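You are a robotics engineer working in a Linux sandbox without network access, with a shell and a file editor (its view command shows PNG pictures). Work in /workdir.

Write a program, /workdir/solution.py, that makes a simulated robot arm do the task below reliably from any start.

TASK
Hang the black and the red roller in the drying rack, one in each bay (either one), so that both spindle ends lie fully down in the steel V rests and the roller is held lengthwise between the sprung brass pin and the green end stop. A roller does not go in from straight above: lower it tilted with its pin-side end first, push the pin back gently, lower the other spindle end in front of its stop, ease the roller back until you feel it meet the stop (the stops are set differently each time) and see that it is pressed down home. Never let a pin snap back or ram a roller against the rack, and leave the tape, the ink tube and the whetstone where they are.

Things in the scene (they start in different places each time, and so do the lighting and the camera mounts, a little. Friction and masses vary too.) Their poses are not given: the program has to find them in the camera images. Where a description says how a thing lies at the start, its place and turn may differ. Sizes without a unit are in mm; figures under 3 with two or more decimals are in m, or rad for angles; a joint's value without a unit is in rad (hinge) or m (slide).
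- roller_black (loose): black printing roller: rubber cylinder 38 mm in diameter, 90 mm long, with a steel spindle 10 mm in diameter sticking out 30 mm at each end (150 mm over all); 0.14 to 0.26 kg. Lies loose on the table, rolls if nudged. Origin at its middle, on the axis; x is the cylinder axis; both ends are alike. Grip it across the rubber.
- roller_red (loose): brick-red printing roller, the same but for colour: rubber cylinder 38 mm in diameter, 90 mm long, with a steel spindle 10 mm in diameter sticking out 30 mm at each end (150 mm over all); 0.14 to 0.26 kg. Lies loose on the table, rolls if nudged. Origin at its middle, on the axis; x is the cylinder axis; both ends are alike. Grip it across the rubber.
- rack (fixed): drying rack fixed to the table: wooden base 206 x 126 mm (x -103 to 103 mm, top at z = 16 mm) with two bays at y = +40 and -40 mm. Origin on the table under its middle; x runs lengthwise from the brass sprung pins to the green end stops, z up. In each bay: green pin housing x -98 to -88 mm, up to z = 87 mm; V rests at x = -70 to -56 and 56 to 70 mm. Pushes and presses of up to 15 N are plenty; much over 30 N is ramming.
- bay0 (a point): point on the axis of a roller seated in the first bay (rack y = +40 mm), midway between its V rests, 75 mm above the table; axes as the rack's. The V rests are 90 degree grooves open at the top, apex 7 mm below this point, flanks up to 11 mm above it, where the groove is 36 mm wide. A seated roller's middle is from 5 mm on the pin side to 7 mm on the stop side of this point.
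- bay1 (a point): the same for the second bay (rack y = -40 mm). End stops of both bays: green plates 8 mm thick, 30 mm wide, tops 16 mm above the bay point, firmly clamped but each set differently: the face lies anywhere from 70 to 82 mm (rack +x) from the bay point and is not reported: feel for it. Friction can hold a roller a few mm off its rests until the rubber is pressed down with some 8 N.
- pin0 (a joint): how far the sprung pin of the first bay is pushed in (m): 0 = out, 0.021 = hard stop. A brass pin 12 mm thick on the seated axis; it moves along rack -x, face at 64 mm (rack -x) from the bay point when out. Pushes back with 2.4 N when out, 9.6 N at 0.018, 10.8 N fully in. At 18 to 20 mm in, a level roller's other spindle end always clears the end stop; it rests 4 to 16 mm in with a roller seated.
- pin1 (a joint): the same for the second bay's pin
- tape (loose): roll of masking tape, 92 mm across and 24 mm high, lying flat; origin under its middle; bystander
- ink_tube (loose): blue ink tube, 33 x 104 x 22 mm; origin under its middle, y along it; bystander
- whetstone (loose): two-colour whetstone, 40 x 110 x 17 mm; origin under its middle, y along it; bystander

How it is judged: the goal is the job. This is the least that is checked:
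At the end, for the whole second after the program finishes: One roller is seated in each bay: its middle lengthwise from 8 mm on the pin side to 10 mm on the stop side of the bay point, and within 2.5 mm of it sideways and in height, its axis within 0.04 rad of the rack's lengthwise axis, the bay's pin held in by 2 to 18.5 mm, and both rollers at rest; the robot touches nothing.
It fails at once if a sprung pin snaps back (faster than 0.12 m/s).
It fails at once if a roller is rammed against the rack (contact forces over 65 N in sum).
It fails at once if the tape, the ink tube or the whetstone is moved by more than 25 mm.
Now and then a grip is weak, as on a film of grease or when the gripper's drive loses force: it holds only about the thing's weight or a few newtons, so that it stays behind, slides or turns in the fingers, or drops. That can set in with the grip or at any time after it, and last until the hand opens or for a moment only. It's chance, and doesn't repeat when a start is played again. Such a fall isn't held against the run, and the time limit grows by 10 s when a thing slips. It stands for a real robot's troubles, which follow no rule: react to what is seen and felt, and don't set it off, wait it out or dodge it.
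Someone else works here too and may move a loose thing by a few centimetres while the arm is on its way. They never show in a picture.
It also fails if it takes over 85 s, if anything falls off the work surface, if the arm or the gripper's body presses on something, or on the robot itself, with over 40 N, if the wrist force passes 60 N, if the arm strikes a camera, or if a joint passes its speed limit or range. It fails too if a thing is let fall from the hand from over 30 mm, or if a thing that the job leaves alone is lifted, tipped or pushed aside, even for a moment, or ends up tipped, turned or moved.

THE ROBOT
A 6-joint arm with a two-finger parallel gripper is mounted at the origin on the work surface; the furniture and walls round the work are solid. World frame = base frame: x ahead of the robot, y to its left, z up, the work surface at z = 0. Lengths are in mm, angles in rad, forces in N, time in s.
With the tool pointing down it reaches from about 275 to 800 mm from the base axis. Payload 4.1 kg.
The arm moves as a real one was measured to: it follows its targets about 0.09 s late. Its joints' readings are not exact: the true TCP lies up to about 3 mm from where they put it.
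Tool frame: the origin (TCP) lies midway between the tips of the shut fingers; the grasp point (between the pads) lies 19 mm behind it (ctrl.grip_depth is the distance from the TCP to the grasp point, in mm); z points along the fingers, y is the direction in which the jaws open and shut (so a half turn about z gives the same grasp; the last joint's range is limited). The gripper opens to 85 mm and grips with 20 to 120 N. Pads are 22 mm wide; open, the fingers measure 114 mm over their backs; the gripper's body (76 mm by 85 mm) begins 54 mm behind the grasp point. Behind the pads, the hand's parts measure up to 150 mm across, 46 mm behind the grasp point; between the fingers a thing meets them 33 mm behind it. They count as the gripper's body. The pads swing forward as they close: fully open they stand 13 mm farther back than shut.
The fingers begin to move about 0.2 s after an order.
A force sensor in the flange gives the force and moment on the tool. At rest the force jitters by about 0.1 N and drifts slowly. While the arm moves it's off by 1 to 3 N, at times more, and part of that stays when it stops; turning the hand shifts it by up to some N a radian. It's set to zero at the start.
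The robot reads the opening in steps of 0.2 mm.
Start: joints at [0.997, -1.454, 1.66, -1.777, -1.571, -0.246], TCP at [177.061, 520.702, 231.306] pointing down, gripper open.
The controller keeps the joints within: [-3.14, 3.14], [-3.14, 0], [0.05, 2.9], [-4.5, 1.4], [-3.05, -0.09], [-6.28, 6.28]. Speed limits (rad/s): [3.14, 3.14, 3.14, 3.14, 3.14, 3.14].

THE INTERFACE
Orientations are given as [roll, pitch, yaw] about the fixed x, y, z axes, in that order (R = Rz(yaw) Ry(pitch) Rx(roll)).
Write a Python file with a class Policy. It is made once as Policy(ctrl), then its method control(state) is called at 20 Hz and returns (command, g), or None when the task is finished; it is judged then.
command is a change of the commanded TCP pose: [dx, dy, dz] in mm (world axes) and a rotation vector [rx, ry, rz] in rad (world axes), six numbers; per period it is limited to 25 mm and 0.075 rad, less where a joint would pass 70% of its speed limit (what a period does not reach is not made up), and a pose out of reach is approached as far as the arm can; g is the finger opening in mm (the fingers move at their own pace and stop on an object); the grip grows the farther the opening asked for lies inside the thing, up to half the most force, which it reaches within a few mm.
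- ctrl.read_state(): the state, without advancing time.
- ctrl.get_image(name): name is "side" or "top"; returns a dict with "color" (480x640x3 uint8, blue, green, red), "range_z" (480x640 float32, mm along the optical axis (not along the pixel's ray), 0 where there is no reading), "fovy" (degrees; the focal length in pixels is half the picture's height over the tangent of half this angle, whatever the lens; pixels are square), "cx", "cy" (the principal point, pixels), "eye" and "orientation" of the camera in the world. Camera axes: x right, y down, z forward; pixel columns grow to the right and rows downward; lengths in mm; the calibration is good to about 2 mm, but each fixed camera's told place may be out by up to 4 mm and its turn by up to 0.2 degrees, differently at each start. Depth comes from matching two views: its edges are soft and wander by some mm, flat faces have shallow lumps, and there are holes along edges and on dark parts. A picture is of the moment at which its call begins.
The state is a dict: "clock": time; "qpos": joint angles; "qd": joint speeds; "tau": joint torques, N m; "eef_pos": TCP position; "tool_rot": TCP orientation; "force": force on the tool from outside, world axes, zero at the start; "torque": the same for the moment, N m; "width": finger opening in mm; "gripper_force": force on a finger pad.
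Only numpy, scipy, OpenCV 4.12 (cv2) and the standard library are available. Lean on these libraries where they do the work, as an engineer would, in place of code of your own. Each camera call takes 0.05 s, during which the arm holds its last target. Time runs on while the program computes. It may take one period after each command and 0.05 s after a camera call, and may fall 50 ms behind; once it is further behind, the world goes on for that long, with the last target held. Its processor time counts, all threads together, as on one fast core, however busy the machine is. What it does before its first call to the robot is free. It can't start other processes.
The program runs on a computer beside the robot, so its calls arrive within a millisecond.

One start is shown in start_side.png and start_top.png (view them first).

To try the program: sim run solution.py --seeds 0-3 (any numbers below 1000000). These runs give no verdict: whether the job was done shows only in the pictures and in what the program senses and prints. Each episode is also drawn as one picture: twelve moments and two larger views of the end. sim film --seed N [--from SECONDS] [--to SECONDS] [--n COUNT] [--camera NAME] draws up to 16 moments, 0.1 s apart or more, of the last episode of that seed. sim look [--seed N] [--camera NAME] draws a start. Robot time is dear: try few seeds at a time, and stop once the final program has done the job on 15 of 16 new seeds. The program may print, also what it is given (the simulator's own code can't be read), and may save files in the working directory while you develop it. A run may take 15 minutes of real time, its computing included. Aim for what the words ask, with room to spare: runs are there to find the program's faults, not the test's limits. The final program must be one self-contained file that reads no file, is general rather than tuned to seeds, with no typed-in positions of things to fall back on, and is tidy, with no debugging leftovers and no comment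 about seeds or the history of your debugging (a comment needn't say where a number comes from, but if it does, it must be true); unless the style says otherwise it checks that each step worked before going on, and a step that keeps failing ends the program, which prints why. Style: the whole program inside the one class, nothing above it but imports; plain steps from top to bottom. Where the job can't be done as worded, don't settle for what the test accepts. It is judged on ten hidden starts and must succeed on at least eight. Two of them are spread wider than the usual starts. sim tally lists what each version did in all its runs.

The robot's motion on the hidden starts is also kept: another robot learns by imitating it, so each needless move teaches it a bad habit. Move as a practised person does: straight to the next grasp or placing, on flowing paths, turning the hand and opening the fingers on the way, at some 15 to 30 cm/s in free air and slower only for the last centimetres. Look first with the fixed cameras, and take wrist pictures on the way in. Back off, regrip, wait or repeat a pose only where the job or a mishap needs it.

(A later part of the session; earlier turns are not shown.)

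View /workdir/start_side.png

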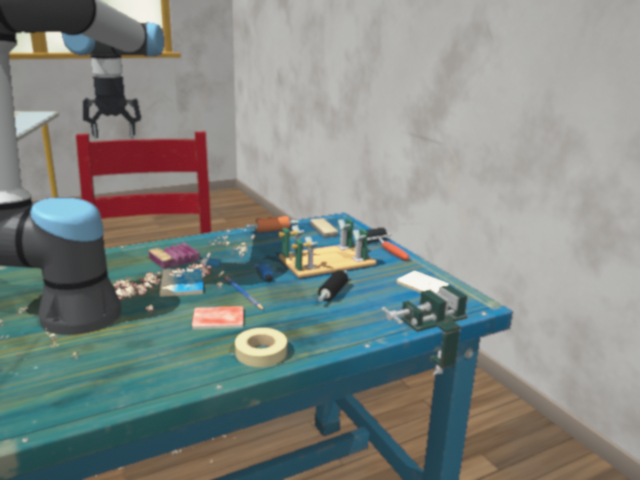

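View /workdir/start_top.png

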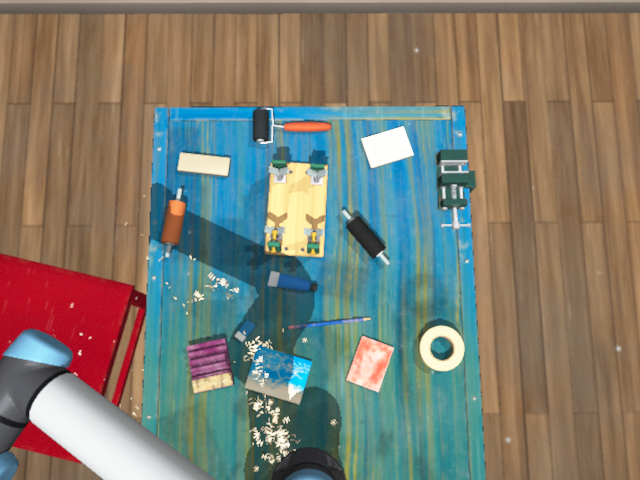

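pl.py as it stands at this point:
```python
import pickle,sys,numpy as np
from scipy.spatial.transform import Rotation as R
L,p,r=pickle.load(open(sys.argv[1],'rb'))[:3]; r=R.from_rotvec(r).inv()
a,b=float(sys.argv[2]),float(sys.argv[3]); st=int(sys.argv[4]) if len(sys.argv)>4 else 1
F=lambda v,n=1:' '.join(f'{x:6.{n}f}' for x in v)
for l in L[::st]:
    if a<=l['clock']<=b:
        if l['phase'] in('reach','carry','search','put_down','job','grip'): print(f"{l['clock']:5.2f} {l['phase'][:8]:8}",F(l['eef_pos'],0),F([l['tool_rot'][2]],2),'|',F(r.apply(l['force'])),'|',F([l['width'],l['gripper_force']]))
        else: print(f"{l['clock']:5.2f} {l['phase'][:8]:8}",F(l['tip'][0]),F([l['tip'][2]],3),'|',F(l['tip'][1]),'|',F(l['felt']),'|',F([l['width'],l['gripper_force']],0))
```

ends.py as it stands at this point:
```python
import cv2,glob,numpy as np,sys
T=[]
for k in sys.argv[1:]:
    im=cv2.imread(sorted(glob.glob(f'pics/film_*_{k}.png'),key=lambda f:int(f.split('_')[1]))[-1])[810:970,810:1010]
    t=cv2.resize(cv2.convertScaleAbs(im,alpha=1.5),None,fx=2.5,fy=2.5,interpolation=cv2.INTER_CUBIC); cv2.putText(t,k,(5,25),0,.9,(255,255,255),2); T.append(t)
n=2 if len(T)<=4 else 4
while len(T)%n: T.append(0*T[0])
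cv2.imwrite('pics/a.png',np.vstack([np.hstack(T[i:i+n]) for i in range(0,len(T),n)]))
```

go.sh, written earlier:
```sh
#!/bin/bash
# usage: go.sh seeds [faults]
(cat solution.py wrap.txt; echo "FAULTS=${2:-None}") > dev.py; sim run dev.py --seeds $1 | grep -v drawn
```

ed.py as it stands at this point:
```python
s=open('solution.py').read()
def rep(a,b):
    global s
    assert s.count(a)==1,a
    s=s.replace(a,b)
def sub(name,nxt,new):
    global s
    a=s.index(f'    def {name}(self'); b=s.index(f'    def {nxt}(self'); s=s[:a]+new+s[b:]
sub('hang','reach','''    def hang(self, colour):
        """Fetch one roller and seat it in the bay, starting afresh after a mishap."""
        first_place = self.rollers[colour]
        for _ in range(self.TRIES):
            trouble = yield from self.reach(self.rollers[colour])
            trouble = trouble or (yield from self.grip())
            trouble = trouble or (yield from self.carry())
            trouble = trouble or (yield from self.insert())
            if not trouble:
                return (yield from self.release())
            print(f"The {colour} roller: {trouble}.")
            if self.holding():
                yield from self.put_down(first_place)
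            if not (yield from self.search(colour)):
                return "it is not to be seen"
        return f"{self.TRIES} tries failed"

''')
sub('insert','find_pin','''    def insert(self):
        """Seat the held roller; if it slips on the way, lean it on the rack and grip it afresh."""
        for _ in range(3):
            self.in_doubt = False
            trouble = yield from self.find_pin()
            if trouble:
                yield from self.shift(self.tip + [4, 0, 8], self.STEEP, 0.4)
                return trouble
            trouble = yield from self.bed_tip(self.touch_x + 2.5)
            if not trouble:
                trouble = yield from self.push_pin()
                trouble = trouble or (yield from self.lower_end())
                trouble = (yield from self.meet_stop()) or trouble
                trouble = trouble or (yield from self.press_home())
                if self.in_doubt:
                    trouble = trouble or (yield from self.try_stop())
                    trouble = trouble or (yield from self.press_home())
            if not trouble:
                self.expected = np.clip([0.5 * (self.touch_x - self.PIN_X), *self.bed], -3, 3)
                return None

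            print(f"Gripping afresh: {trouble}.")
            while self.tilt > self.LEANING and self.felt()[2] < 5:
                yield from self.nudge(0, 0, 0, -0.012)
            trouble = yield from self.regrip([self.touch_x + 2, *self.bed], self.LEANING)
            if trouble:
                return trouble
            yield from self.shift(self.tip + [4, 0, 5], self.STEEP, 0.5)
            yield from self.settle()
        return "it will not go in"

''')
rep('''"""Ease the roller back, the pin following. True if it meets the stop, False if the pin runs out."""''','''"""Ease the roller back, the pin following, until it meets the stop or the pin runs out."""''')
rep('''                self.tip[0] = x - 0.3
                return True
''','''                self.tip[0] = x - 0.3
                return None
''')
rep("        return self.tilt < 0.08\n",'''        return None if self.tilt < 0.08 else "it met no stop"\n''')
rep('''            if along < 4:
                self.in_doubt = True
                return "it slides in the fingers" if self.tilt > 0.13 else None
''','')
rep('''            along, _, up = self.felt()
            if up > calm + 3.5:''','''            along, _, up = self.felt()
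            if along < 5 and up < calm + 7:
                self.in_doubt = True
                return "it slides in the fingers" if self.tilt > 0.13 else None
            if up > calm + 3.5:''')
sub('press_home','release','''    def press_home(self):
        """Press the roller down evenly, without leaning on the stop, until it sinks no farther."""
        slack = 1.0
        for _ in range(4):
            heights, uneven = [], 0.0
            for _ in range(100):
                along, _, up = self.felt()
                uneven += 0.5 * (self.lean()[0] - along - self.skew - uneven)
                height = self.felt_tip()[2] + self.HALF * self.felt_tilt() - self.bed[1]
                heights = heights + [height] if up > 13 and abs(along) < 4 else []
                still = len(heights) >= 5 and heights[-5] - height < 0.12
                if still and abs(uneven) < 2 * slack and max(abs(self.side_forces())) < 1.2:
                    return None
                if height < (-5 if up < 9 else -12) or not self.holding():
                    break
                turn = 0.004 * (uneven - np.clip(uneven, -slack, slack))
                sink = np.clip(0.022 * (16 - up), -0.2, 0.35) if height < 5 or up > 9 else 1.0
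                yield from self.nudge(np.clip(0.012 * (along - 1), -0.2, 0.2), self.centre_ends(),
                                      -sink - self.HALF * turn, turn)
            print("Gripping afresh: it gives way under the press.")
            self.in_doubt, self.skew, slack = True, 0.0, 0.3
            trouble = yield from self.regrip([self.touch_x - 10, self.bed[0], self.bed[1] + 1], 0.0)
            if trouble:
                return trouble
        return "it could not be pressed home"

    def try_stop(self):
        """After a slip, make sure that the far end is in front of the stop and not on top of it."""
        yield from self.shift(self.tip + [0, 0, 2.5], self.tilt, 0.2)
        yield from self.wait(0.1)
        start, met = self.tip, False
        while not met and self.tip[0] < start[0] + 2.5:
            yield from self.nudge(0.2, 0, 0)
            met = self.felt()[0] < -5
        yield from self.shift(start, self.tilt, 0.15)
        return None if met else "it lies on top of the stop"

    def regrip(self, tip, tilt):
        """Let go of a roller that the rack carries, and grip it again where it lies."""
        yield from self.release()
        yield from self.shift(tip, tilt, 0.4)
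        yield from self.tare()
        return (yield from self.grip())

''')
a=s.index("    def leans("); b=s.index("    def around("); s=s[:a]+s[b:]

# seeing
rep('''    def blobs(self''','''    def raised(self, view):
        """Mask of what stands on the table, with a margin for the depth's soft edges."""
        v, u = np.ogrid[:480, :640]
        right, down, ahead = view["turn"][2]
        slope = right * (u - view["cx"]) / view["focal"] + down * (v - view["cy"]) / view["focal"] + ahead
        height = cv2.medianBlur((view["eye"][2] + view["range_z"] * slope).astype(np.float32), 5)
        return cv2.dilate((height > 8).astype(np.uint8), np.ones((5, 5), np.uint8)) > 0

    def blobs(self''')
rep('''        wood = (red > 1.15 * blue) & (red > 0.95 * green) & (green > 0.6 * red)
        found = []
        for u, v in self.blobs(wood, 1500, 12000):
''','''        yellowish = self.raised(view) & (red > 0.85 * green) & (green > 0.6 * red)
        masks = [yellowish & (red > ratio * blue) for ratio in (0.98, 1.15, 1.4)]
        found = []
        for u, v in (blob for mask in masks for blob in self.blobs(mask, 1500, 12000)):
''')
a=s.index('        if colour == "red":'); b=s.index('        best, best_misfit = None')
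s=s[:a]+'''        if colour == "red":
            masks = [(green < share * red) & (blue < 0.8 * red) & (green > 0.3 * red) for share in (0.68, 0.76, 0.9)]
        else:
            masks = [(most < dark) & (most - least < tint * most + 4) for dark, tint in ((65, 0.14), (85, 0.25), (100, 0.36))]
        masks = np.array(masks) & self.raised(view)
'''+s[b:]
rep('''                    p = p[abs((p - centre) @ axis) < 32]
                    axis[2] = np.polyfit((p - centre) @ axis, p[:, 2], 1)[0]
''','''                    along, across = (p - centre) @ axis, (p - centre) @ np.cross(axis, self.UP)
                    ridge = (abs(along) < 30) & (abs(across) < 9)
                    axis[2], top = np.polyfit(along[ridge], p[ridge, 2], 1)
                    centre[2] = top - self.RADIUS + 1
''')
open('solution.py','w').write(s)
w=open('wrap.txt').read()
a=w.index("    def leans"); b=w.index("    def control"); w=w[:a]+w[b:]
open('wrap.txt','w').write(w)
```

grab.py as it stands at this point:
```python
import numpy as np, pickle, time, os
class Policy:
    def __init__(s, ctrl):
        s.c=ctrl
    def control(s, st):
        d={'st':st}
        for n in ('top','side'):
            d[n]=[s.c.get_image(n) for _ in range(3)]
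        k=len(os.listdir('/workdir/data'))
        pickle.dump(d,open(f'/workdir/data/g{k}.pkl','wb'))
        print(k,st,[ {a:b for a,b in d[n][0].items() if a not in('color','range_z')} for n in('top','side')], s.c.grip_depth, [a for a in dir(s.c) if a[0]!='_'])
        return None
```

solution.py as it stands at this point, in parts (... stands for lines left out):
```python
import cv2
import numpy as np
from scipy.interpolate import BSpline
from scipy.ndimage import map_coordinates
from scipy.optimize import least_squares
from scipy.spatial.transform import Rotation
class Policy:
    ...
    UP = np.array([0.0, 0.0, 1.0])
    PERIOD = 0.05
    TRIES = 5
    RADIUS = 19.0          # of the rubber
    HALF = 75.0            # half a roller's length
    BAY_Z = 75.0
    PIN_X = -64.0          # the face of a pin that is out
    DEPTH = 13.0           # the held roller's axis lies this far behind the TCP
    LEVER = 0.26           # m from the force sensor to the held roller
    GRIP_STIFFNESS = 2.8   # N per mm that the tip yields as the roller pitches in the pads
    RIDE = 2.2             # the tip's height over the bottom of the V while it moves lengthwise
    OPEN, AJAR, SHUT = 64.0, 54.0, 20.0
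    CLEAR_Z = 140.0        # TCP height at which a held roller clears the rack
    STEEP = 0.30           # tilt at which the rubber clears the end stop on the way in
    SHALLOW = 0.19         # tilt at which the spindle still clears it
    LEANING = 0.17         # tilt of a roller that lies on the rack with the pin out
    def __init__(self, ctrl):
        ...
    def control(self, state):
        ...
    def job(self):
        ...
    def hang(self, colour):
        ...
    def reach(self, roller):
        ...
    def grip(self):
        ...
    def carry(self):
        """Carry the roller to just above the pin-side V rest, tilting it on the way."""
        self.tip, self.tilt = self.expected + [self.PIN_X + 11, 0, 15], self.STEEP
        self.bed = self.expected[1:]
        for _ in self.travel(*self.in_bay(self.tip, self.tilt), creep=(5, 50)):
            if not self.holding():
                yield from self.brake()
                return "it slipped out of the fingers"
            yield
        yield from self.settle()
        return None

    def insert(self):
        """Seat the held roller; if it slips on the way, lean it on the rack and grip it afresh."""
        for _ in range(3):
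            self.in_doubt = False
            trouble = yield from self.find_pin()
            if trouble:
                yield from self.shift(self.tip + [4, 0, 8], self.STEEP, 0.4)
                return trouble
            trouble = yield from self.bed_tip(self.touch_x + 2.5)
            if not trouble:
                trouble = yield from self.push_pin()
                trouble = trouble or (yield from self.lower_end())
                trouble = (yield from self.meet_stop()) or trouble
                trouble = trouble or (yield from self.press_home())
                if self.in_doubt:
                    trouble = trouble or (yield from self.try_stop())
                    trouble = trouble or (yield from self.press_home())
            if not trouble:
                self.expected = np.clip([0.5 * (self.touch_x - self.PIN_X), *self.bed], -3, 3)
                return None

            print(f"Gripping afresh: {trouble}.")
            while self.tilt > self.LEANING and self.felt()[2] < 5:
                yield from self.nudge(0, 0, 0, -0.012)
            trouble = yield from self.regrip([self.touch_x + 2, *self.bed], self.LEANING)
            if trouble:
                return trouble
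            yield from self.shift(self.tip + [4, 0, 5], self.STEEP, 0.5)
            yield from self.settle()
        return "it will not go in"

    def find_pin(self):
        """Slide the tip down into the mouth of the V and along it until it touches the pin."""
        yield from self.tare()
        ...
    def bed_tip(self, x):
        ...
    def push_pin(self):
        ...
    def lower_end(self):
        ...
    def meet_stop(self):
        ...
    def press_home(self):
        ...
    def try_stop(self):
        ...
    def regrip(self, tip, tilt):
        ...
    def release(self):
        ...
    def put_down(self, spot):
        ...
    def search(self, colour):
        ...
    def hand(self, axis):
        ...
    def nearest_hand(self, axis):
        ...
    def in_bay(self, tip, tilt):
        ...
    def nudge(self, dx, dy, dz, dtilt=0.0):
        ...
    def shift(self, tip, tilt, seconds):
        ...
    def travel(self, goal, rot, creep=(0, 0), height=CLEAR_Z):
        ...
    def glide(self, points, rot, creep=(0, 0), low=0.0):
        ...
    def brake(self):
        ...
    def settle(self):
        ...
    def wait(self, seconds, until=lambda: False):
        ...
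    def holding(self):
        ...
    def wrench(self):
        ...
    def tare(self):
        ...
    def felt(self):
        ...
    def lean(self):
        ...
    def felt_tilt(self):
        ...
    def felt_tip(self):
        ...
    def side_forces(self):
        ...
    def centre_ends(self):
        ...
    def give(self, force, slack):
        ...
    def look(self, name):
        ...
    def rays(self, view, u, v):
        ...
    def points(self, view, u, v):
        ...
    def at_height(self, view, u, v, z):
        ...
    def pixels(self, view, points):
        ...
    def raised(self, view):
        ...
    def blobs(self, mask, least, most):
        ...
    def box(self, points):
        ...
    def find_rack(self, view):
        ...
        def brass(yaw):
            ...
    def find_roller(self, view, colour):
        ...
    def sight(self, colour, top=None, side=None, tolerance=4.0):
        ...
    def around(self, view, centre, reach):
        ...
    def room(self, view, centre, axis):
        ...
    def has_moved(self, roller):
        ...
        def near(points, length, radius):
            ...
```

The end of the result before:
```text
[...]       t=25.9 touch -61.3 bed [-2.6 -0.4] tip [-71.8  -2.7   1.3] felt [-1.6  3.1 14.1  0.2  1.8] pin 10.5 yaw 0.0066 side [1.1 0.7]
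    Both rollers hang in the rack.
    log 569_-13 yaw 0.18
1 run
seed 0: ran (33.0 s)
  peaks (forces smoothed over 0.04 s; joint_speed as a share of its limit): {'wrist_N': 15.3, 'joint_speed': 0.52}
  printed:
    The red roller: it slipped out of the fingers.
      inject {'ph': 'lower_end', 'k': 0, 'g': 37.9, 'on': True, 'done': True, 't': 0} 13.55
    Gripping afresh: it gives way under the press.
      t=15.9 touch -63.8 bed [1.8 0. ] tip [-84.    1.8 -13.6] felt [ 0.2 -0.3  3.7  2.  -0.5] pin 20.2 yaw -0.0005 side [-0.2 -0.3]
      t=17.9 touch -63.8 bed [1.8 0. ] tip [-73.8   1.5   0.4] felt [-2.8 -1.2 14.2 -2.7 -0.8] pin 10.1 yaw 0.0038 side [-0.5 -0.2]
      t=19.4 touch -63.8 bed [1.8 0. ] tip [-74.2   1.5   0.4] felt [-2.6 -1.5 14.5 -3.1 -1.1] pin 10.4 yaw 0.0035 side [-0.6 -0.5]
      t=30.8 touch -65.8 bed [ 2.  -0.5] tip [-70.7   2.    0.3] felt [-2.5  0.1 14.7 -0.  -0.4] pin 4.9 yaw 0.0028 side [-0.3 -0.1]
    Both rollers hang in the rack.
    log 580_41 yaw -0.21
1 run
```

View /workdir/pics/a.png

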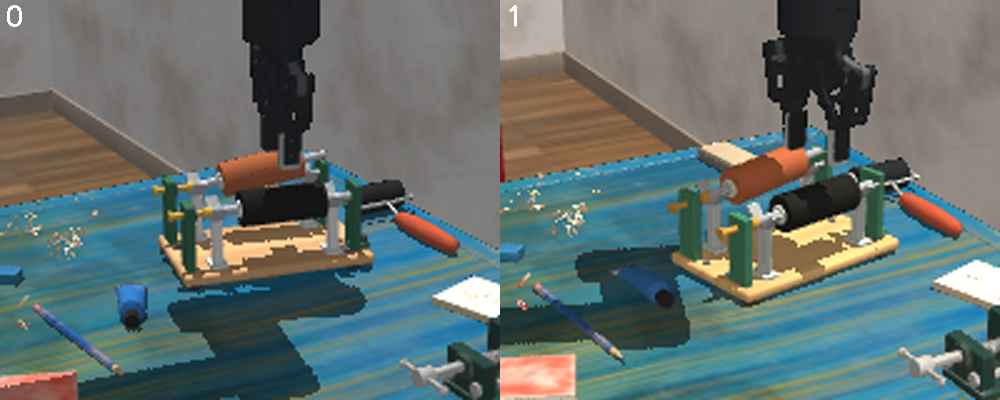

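```bash
cd /workdir; python3 pl.py logs/L569_-13.pkl 9.1 16 2; python3 - <<'E'
import pickle,cv2,numpy as np,solution
from scipy.spatial.transform import Rotation as R
T=[]
for k,sd in (('569_-13',1),('580_41',0)):
    import glob
    im=cv2.imread(sorted(glob.glob(f'pics/film_*_{sd}.png'),key=lambda f:int(f.split('_')[1]))[-1])
    T.append(np.hstack([cv2.resize(cv2.convertScaleAbs(im[y:y+100,x:x+100],alpha=1.5),None,fx=7,fy=7,interpolation=cv2.INTER_CUBIC) for x,y in((865,850),(225,820))]))
cv2.imwrite('pics/a.png',np.vstack(T))
E
```

View /workdir/pics/a.png

```text
 9.15 lower_en  -85.3   -1.6    1.3  0.142 |  -84.7   -1.6    1.5 |   10.9   -1.6   -2.8   11.6   -1.4 |     36     60
 9.25 lower_en  -85.3   -1.6    1.3  0.110 |  -84.7   -1.6    1.5 |   11.0   -0.5   -3.5   11.6   -1.0 |     36     60
 9.35 meet_sto  -84.7   -1.6    1.3  0.094 |  -84.6   -1.7    1.6 |    4.5   -0.4    1.3    5.6   -0.8 |     38     60
 9.45 meet_sto  -84.1   -1.6    1.3  0.094 |  -84.7   -1.7    1.5 |    0.0   -1.2    2.6    1.1   -1.3 |     38     60
 9.55 meet_sto  -83.6   -1.6    1.3  0.094 |  -84.2   -1.7    1.4 |   -0.6   -1.0    2.3    0.2   -1.4 |     38     60
 9.65 meet_sto  -83.1   -1.6    1.3  0.094 |  -83.8   -1.7    1.4 |   -1.3   -1.1    2.0   -0.4   -1.2 |     38     60
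 9.75 press_ho  -83.8   -1.6    0.3  0.094 |  -83.4   -1.7    1.3 |   -1.7   -0.8    2.2   -0.7   -1.1 |     38     60
 9.85 press_ho  -83.8   -1.6   -1.7  0.094 |  -83.3   -1.7    0.9 |    0.5   -0.5    4.0    2.2   -0.8 |     38     60
 9.95 press_ho  -83.8   -1.6   -3.7  0.094 |  -83.6   -1.7   -0.9 |    0.3   -0.8    3.1    2.1   -1.0 |     38     60
10.05 press_ho  -83.8   -1.6   -5.7  0.094 |  -83.6   -1.7   -2.9 |    1.1   -0.7    3.8    2.0   -1.0 |     38     60
10.15 press_ho  -83.8   -1.6   -6.2  0.094 |  -83.7   -1.7   -4.8 |    1.2   -1.0    3.8    2.1   -1.0 |     38     60
10.25 press_ho  -83.8   -1.6   -6.7  0.094 |  -83.7   -1.7   -5.8 |    1.1   -1.2    3.4    1.9   -1.0 |     38     60
10.35 press_ho  -83.8   -1.6   -7.3  0.094 |  -83.6   -1.7   -6.4 |    0.8   -1.2    3.7    2.0   -0.9 |     38     60
10.45 press_ho  -83.8   -1.6   -7.8  0.094 |  -83.6   -1.7   -6.9 |    1.3   -0.7    3.9    2.0   -0.9 |     38     60
10.55 press_ho  -83.8   -1.6   -8.4  0.094 |  -83.6   -1.7   -7.5 |    1.4   -0.6    3.7    1.9   -0.9 |     38     60
10.65 press_ho  -83.8   -1.6   -8.9  0.094 |  -83.6   -1.7   -8.0 |    1.2   -0.6    3.7    1.9   -0.8 |     38     60
10.75 press_ho  -83.8   -1.6   -9.5  0.094 |  -83.6   -1.7   -8.6 |    1.4   -0.7    3.6    2.0   -0.8 |     38     60
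10.85 press_ho  -83.8   -1.6  -10.0  0.094 |  -83.6   -1.7   -9.1 |    1.3   -0.4    3.7    2.0   -0.8 |     38     60
10.95 press_ho  -83.8   -1.6  -10.5  0.094 |  -83.6   -1.7   -9.6 |    1.4   -0.5    3.6    1.9   -0.7 |     38     60
11.05 press_ho  -83.7   -1.6  -11.1  0.094 |  -83.6   -1.7  -10.2 |    1.4   -0.3    3.5    2.0   -0.8 |     38     60
11.15 press_ho  -83.7   -1.6  -11.7  0.094 |  -83.6   -1.7  -10.7 |    1.4   -0.6    3.0    2.0   -0.8 |     38     60
11.25 press_ho  -83.7   -1.6  -12.2  0.094 |  -83.6   -1.7  -11.3 |    1.2   -0.7    3.4    2.0   -0.8 |     38     60
11.35 press_ho  -83.7   -1.6  -12.8  0.094 |  -83.6   -1.7  -11.8 |    1.4   -0.8    3.2    2.0   -0.7 |     38     60
11.45 press_ho  -83.7   -1.6  -13.3  0.094 |  -83.6   -1.7  -12.4 |    1.3   -1.0    3.5    2.0   -0.8 |     38     60
11.55 release   -83.7   -1.6  -13.6  0.094 |  -83.6   -1.7  -13.0 |    1.4   -0.8    3.7    1.9   -0.7 |     38     60
11.65 release   -83.7   -1.6  -13.6  0.094 |  -83.6   -1.7  -13.4 |    1.3   -0.9    3.3    2.0   -0.8 |     38      2
11.75 release   -83.7   -1.6  -13.6  0.094 |  -83.5   -1.7  -13.4 |    1.2   -0.7    3.5    1.9   -0.7 |     38      2
11.85 regrip    -82.6   -1.6  -11.9  0.082 |  -83.7   -1.6  -13.6 |    0.9   -0.7    1.1    1.8   -0.1 |     51      0
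11.95 regrip    -80.4   -1.6   -8.4  0.059 |  -83.3   -1.5  -12.6 |    0.4   -0.6    0.8    1.6   -0.1 |     54      0
12.05 regrip    -78.1   -1.6   -5.0  0.035 |  -81.1   -1.6   -9.4 |    0.9   -0.5    0.9    1.9   -0.1 |     54      0
12.15 regrip    -75.9   -1.6   -1.6  0.012 |  -78.8   -1.6   -6.0 |    0.9   -0.0    0.3    2.2   -0.2 |     54      0
12.25 tare      -74.8   -1.6    0.1 -0.000 |  -76.6   -1.6   -2.6 |    0.9    0.4    0.7    2.3   -0.1 |     54      0
12.35 tare      -74.8   -1.6    0.1 -0.000 |  -74.8   -1.6   -0.1 |    1.5   -0.5    0.9    2.6   -0.2 |     54      0
12.45 grip        562     24     62  -2.96 |    0.4    6.3    0.5 |   54.1    0.0
12.55 grip        562     24     62  -2.96 |    0.4    6.5    0.5 |   54.1    0.0
12.65 grip        562     24     62  -2.96 |    0.4    6.7    0.5 |   48.1    0.0
12.75 press_ho  -74.8   -1.6   -0.2 -0.000 |  -74.8   -1.6    0.2 |    0.2   -0.5   -3.4    0.7   -0.6 |     37     60
12.85 press_ho  -74.9   -1.6   -0.8 -0.000 |  -74.8   -1.6   -0.1 |   -1.5    0.5    2.6   -1.5    0.0 |     37     61
12.95 press_ho  -75.0   -1.5   -1.2 -0.000 |  -74.8   -1.7   -0.3 |   -5.4    1.5   10.5   -4.9    1.0 |     37     61
13.05 press_ho  -75.2   -1.5   -1.3  0.000 |  -74.7   -1.7   -0.5 |   -6.2    1.4   13.4   -5.7    1.2 |     37     62
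13.15 press_ho  -75.3   -1.5   -1.5  0.001 |  -74.8   -1.7   -0.6 |   -5.1    1.4   13.6   -4.6    1.3 |     37     62
13.25 press_ho  -75.4   -1.5   -1.6  0.001 |  -74.8   -1.7   -0.7 |   -3.0    1.4   12.9   -3.0    1.1 |     37     62
13.35 press_ho  -75.5   -1.4   -1.8  0.001 |  -74.9   -1.7   -0.8 |   -1.7    1.3   12.8   -1.9    1.0 |     37     62
13.45 press_ho  -75.6   -1.4   -1.9  0.001 |  -74.9   -1.7   -0.9 |   -1.4    0.9   13.2   -1.7    1.0 |     37     62
13.55 press_ho  -75.6   -1.4   -2.0  0.001 |  -74.9   -1.7   -1.0 |   -0.9    1.1   13.4   -1.3    0.8 |     37     62
13.65 press_ho  -75.6   -1.4   -2.0 -0.000 |  -74.9   -1.7   -1.1 |   -0.5    1.1   13.7   -1.1    0.8 |     37     62
13.75 press_ho  -75.7   -1.4   -2.0 -0.001 |  -74.9   -1.6   -1.1 |   -1.2    1.4   14.6   -1.6    1.1 |     37     62
13.85 try_stop  -75.7   -1.4   -1.4 -0.002 |  -74.9   -1.6   -1.1 |   -1.0    1.9   14.6   -1.4    1.3 |     37     62
13.95 try_stop  -75.7   -1.4   -0.1 -0.002 |  -75.0   -1.6   -0.8 |    3.1    0.3    5.0    2.7   -0.2 |     37     61
14.05 try_stop  -75.7   -1.4    0.5 -0.002 |  -75.3   -1.5   -0.2 |    5.5   -0.5   -1.1    4.9   -0.9 |     37     61
14.15 try_stop  -75.5   -1.4    0.5 -0.002 |  -75.3   -1.5    0.5 |    5.1   -0.5   -2.4    5.1   -1.0 |     37     61
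14.25 try_stop  -75.1   -1.4    0.5 -0.002 |  -75.2   -1.5    0.6 |    4.2   -0.6   -2.2    4.4   -1.2 |     37     61
14.35 try_stop  -74.7   -1.4    0.5 -0.002 |  -75.0   -1.5    0.5 |    1.3   -0.6   -0.7    1.6   -0.9 |     37     61
14.45 try_stop  -74.3   -1.4    0.5 -0.002 |  -74.8   -1.5    0.5 |   -2.8   -0.2    1.1   -1.6   -0.8 |     37     61
14.55 try_stop  -74.7   -1.4    0.5 -0.002 |  -74.6   -1.5    0.5 |   -6.0    0.0    2.8   -5.0   -0.6 |     37     61
14.65 try_stop  -75.7   -1.4    0.5 -0.002 |  -74.7   -1.6    0.5 |   -2.3   -0.7    0.9   -1.6   -1.1 |     37     61
14.75 press_ho  -75.6   -1.5   -0.2 -0.002 |  -75.1   -1.6    0.6 |    5.4   -1.1   -2.6    5.5   -1.4 |     37     61
14.85 press_ho  -75.6   -1.5   -0.9 -0.002 |  -75.1   -1.6    0.2 |    4.6    0.3    1.2    4.7   -0.4 |     37     61
14.95 press_ho  -75.5   -1.5   -1.4 -0.002 |  -75.0   -1.7   -0.3 |    2.2    0.7    5.1    2.2    0.1 |     37     61
15.05 press_ho  -75.5   -1.5   -1.8 -0.002 |  -75.0   -1.7   -0.7 |   -0.2    1.4    8.9   -0.1    0.5 |     37     61
15.15 press_ho  -75.6   -1.5   -2.0 -0.002 |  -74.9   -1.7   -0.9 |   -1.5    1.1   11.6   -1.6    1.0 |     37     61
15.25 press_ho  -75.6   -1.5   -2.1 -0.002 |  -74.9   -1.7   -1.1 |   -1.4    1.4   12.7   -1.7    0.9 |     37     62
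15.35 press_ho  -75.7   -1.4   -2.2 -0.002 |  -75.0   -1.7   -1.2 |   -1.1    1.2   13.7   -1.7    0.9 |     37     62
15.45 press_ho  -75.7   -1.4   -2.3 -0.002 |  -74.9   -1.7   -1.3 |   -1.1    0.8   14.3   -1.6    0.8 |     37     62
15.55 release   -75.8   -1.4   -2.4 -0.002 |  -75.0   -1.7   -1.3 |   -0.8    0.8   14.2   -1.2    0.7 |     37     62
15.65 release   -75.8   -1.4   -2.4 -0.002 |  -75.0   -1.7   -1.4 |   -0.7    0.9   14.3   -1.2    0.7 |     37     62
15.75 release   -75.8   -1.4   -2.4 -0.002 |  -74.9   -1.7   -1.4 |   -1.0    1.0   14.3   -1.2    0.6 |     37     62
15.85 reach       561     24     60  -2.96 |    0.3    6.8   -0.1 |   49.8    0.0
15.95 reach       561     24     60  -2.96 |    0.2    6.3   -1.0 |   54.1    0.0
```

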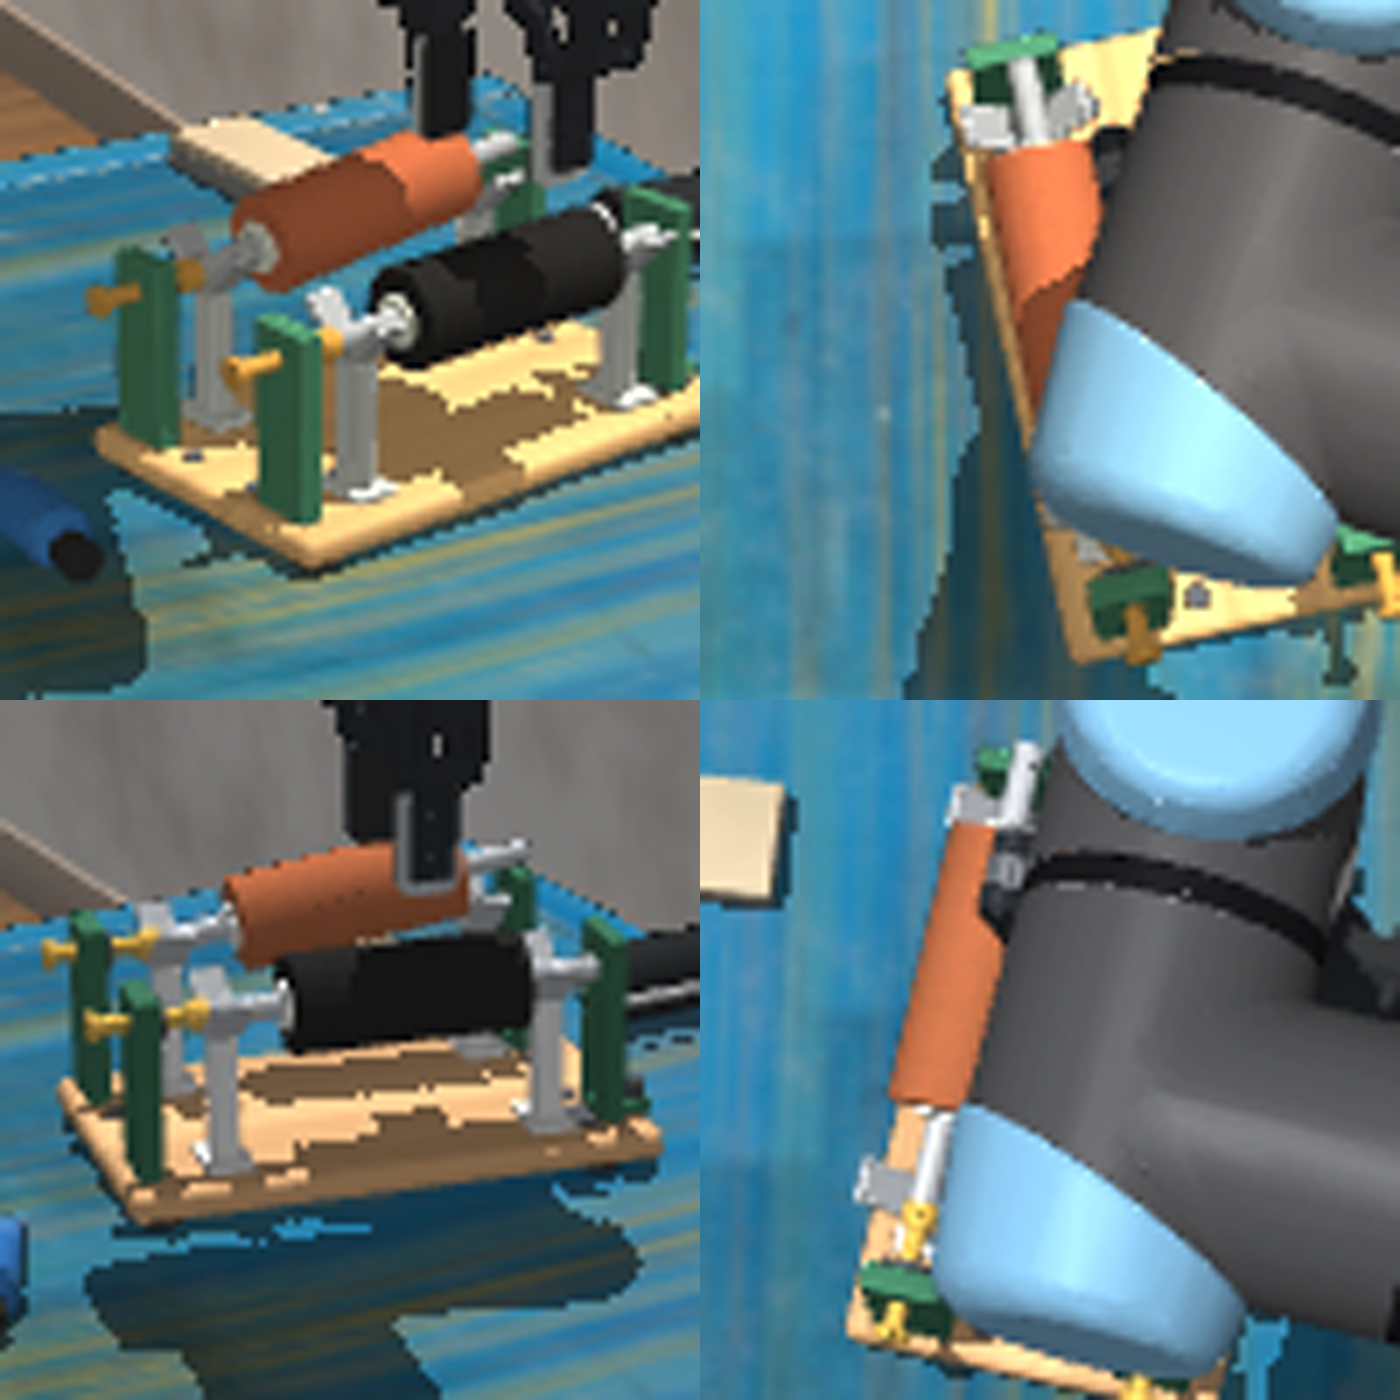

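```bash
cd /workdir; cat > ed.py <<'E'
s=open('solution.py').read()
def rep(a,b):
    global s
    assert s.count(a)==1,a
    s=s.replace(a,b)
def sub(name,nxt,new):
    global s
    a=s.index(f'    def {name}(self'); b=s.index(f'    def {nxt}(self'); s=s[:a]+new+s[b:]
sub('insert','find_pin','''    def insert(self):
        """Seat the held roller; if it slips on the way, let the rack carry it and grip it afresh."""
        trouble = yield from self.find_pin()
        if trouble:
            yield from self.shift(self.tip + [4, 0, 8], self.STEEP, 0.4)
            return trouble
        trouble = yield from self.bed_tip(self.touch_x + 2.5)

        # A V that is not where it should be means that the roller has shifted in the fingers.
        square = abs(self.bed[1] - self.expected[2]) < 2.5
        trouble = trouble or (yield from self.seat(self.touch_x - 20.3, square))
        if not trouble and square:
            self.expected = np.r_[0.5 * (self.touch_x - self.PIN_X), self.bed]

        for _ in range(4):
            if trouble:
                print(f"Gripping afresh: {trouble}.")
                trouble = yield from self.regrip()
                trouble = trouble or (yield from self.seat(-np.inf, square=False))
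        return trouble

    def seat(self, pushed_x, square):
        """From the pin to pressed home. The roller is eased back in any case, so the pin cannot snap."""
        trouble = yield from self.push_pin(pushed_x)
        trouble = trouble or (yield from self.lower_end(square))
        missed = yield from self.meet_stop()
        return trouble or missed or (yield from self.press_home())

''')
sub('push_pin','release','''    def push_pin(self, goal):
        """Push until the tip is at the goal, or the pin at its hard stop, easing a steep tilt meanwhile."""
        places, pushes, before = [], [], 0.0
        for _ in range(100):
            along, _, up = self.felt()
            x, (push, across) = self.felt_tip()[0], self.lean()
            places.append(-x)
            pushes.append(push)
            earlier = lambda way: np.interp(-x - way, places, pushes, left=-np.inf)
            if along > 14 and up < 6 and earlier(2) > 8:
                yield from self.shift(np.r_[x + 1, self.tip[1:]], self.tilt, 0.2)
                return None
            if along > 17:
                return "the pin is blocked"
            if push < earlier(8) + 1:
                return "it slides in the fingers"
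            if self.tip[0] < goal + 0.1 and (along + before) / 2 > 9:
                return None
            before = along
            ahead = np.clip(min(0.5 * (self.tip[0] - goal), 0.4 * (12 - along)), 0.35, 1.5)
            rise = np.clip(self.bed[1] + self.RIDE - self.tip[2], -1.2, 1.2)
            turn = 0.01 if up > 6 else np.clip(self.SHALLOW - self.tilt, -0.008, 0)
            yield from self.nudge(-ahead, self.give(across, 1.5), rise, turn)
        return "the pin does not go in"

    def lower_end(self, square):
        """Turn the roller about its tip until its far end is just above the V, in front of the stop.

        A roller that sits square in the hand is then level; otherwise the V has to be felt for.
        """
        calm, lowest, fastest = self.felt()[2], 0.0 if square else -0.2, 0.016 if square else 0.009
        while self.tilt > lowest and self.felt()[0] > 5:
            drop = min(self.tilt - lowest, np.clip(0.35 * (self.tilt - lowest), 0.006, fastest))
            yield from self.nudge(0, self.give(self.lean()[1], 2.0), 0, -drop)
            if self.felt()[2] > calm + 3.5:
                yield from self.shift(self.tip, self.felt_tilt() + 0.014, 0.05)
                yield from self.wait(0.25)
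                break
        return None if self.felt()[0] > 7 else "it slides in the fingers"

    def meet_stop(self):
        """Ease the roller back, the pin following, until it meets the stop or the pin runs out."""
        start, eased = self.felt_tip()[0], None
        pushes = [self.lean()[0]] * 2
        for _ in range(100):
            (along, _, up), push, x = self.felt(), self.lean()[0], self.felt_tip()[0]
            if along < -1.5 and (up < 5 or x > start + 2):
                self.tip[0] = x - 0.3
                return None
            if eased is None and (push < pushes[-2] - 1.6 or along < 1):
                eased, self.tip[0] = x, x + 0.3
            elif eased is not None and x > eased + 1.5:
                if along < 1.5:
                    break
                eased = None
            pushes.append(push)

            # Dragging in the Vs would feel like the stop, so the roller is kept just off them.
            dragging = up > 3.5 and (eased is None or x < start + 2)
            back = 0.0 if dragging else 0.6 if eased is None else 0.25
            yield from self.nudge(back, self.centre_ends(), 0.3 * dragging)
        return "it met no stop"

    def press_home(self):
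        """Press the roller down, resting lightly against the stop, until it sinks no farther."""
        height = lambda: self.felt_tip()[2] + self.HALF * self.felt_tilt()
        start, heights = height(), []
        for _ in range(80):
            along, _, up = self.felt()
            heights = heights + [height()] if up > 13 and -4 < along < 1.5 else []
            if len(heights) >= 5 and heights[-5] - heights[-1] < 0.12 and max(abs(self.side_forces())) < 1.2:
                return None
            if height() < start - 8:
                break
            yield from self.nudge(np.clip(0.012 * along, -0.2, 0.2), self.centre_ends(),
                                  np.clip(0.022 * (up - 16), -0.35, 0.2))
        return "it gives way under the press"

    def regrip(self):
        """Let the rack carry the roller and grip it again, whether it lies level or leans on the stop."""
        while self.tilt > self.LEANING and self.felt()[2] < 5:
            yield from self.nudge(0, 0, 0, -0.012)
        yield from self.release()
        yield from self.shift([self.touch_x - 5, self.bed[0], min(self.bed[1], self.expected[2]) + 1], 0.04, 0.5)
        self.bed[1] = self.tip[2] - 1
        yield from self.settle()
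        yield from self.tare()
        return (yield from self.grip())

''')
s=s.replace("self.bed = self.expected[1:]\n","self.bed = self.expected[1:].copy()\n")
open('solution.py','w').write(s)
w=open('wrap.txt').read()
w=w.replace("    def control(s, st):","""    def meet_stop(s):
        s.on=None; hist=[]
        g=super().meet_stop()
        try:
            while True:
                next(g); hist.append((s.felt_tip()[0],s.felt()[0])); yield
        except StopIteration as e:
            s.hist=hist[-2:]+[(s.felt_tip()[0],s.felt()[0])]; return e.value
    def press_home(s):
        r=yield from super().press_home()
        print(f"  t={s.state['clock']:.1f} press {r} touch {s.touch_x:.1f} bed {s.bed.round(1)} tip {s.felt_tip().round(1)} tilt {s.tilt:.3f} felt {s.felt().round(1)} pin {s.touch_x-s.felt_tip()[0]:.1f} yaw {s.yaw:.4f} stop {np.round(s.hist,1).tolist()}")
        if PROBE and not r:
            H=lambda:s.felt_tip()[2]+75*s.felt_tilt()
            h=H(); x0=s.tip[0]
            for d in [-.15]*26+[.15]*26+[0]*10:
                yield from s.nudge(d if d else 0.012*s.felt()[0],s.centre_ends(),np.clip(.022*(s.felt()[2]-(8 if d else 16)),-.3,.3))
            yield from super().press_home()
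            print('     probe: sank',round(h-H(),2),s.felt_tip().round(1),s.felt().round(1),round(s.yaw,4))
        return r
    def control(s, st):""")
w="\n".join(l for l in w.split("\n") if "s.last=='press_home'" not in l).replace("'hang','insert'","'hang','insert','seat'")
open('wrap.txt','w').write(w)
E
python3 ed.py; sed -i 's/echo "FAULTS=${2:-None}"/echo "FAULTS=${2:-None}; PROBE=${3:-0}"/' go.sh
./go.sh 0-3 "{193:dict(ph='lower_end',k=0,g=37.9),190:dict(ph='lower_end',k=1,g=37.95),187:dict(ph='tare',k=0,g=37.7),197:dict(ph='push_pin',k=2,g=37.9),None:dict(ph='x',k=0)}" 1; python3 ends.py 0 1 2 3
```

View /workdir/pics/a.png

```text
seed 0: ran (35.85 s)
  peaks (forces smoothed over 0.04 s; joint_speed as a share of its limit): {'wrist_N': 20.26, 'joint_speed': 0.53}
  printed:
      inject {'ph': 'lower_end', 'k': 0, 'g': 37.9, 'on': True, 'done': True, 't': 0} 8.9
    Gripping afresh: it slides in the fingers.
      t=14.8 press None touch -63.9 bed [2.1 0. ] tip [-79.5   1.7   0.8] tilt -0.100 felt [-2.9 -1.8 14.6] pin 15.6 yaw 0.0037 stop [[-80.2, 3.7], [-79.6, 0.9], [-79.4, -5.7]]
         probe: sank 0.38 [-80.5   1.6   0.4] [-2.7 -1.  14.9] 0.0083
      t=30.3 press None touch -65.9 bed [ 1.9 -0.4] tip [-70.7   1.9   0.4] tilt 0.000 felt [-2.6  0.7 14.8] pin 4.8 yaw 0.0081 stop [[-71.5, 3.9], [-70.9, 3.7], [-70.5, -5.3]]
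         probe: sank 0.46 [-71.4   1.9  -0. ] [-2.  -0.1 14.8] 0.0012
    Both rollers hang in the rack.
    log 580_41 yaw -0.21
seed 1: ran (35.55 s)
  peaks (forces smoothed over 0.04 s; joint_speed as a share of its limit): {'wrist_N': 16.73, 'joint_speed': 0.55}
  printed:
      inject {'ph': 'lower_end', 'k': 1, 'g': 37.95, 'on': True, 'done': True, 't': 0} 9.1
    Gripping afresh: it slides in the fingers.
      t=15.2 press None touch -64.8 bed [-1.6 -0.9] tip [-70.9  -1.6   0.7] tilt -0.082 felt [-2.4  1.5 14.7] pin 6.1 yaw -0.0006 stop [[-71.8, 3.1], [-71.2, 2.7], [-70.8, -4.3]]
         probe: sank 0.85 [-71.7  -1.8  -0.1] [-2.8  1.5 15.2] 0.0111
      t=30.0 press None touch -61.8 bed [-2.6 -0.2] tip [-71.8  -2.8   1. ] tilt 0.000 felt [-2.5  1.5 14.3] pin 10.0 yaw 0.0120 stop [[-72.8, 5.6], [-72.2, 5.2], [-71.7, -1.7]]
         probe: sank 0.83 [-72.6  -2.9   0.2] [-2.4  0.7 14.9] 0.023
    Both rollers hang in the rack.
    log 569_-13 yaw 0.18
seed 2: ran (34.75 s)
  peaks (forces smoothed over 0.04 s; joint_speed as a share of its limit): {'wrist_N': 17.03, 'joint_speed': 0.55}; upsets: ['roller_black was moved 19 mm at 17.6 s']
  printed:
      inject {'ph': 'tare', 'k': 0, 'g': 37.7, 'on': True, 'done': True, 't': 0} 5.15
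    Gripping afresh: its end does not settle in the V.
      t=13.2 press None touch -61.8 bed [ 0. -0.] tip [-73.5   1.    1. ] tilt -0.109 felt [-2.6  0.3 15. ] pin 11.7 yaw -0.0005 stop [[-74.2, 2.5], [-73.6, 2.6], [-73.4, -7.3]]
         probe: sank 0.25 [-74.1   1.    0.7] [-2.1 -0.3 15.1] 0.0026
    The black roller: it has been moved.
      t=29.2 press None touch -62.9 bed [ 0.3 -0.5] tip [-74.    0.3   0.7] tilt 0.000 felt [-3.   0.7 15.1] pin 11.1 yaw 0.0026 stop [[-75.0, 6.3], [-74.5, 6.0], [-74.0, -1.9]]
         probe: sank 0.56 [-74.3   0.4   0.1] [-1.9  0.5 15.1] 0.0089
    Both rollers hang in the rack.
    log 560_-0 yaw -0.18
seed 3: ran (37.85 s)
  peaks (forces smoothed over 0.04 s; joint_speed as a share of its limit): {'wrist_N': 18.68, 'joint_speed': 0.54}; upsets: ['roller_black was moved 25 mm at 4.6 s']
  printed:
    Gripping afresh: its end does not settle in the V.
      inject {'ph': 'push_pin', 'k': 2, 'g': 37.9, 'on': True, 'done': True, 't': 0} 9.4
    Gripping afresh: it slides in the fingers.
      t=15.5 press None touch -61.9 bed [0. 0.] tip [-75.   -0.    1.1] tilt -0.100 felt [-2.6  0.4 14.9] pin 13.1 yaw -0.0004 stop [[-75.8, 3.0], [-75.2, 3.1], [-74.9, -6.3]]
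         probe: sank 0.39 [-75.9  -0.    0.7] [-2.6 -0.4 15.1] 0.0041
    The black roller: it has been moved.
      t=32.3 press None touch -60.9 bed [-0.5  0.2] tip [-72.1  -0.6   0.7] tilt 0.000 felt [-2.6  1.6 14.8] pin 11.2 yaw 0.0045 stop [[-73.0, 6.0], [-72.5, 6.2], [-72.0, -1.7]]
         probe: sank 0.41 [-72.7  -0.6   0.3] [-2.4  1.  14.9] 0.0092
    Both rollers hang in the rack.
    log 592_9 yaw 0.03
4 run
```

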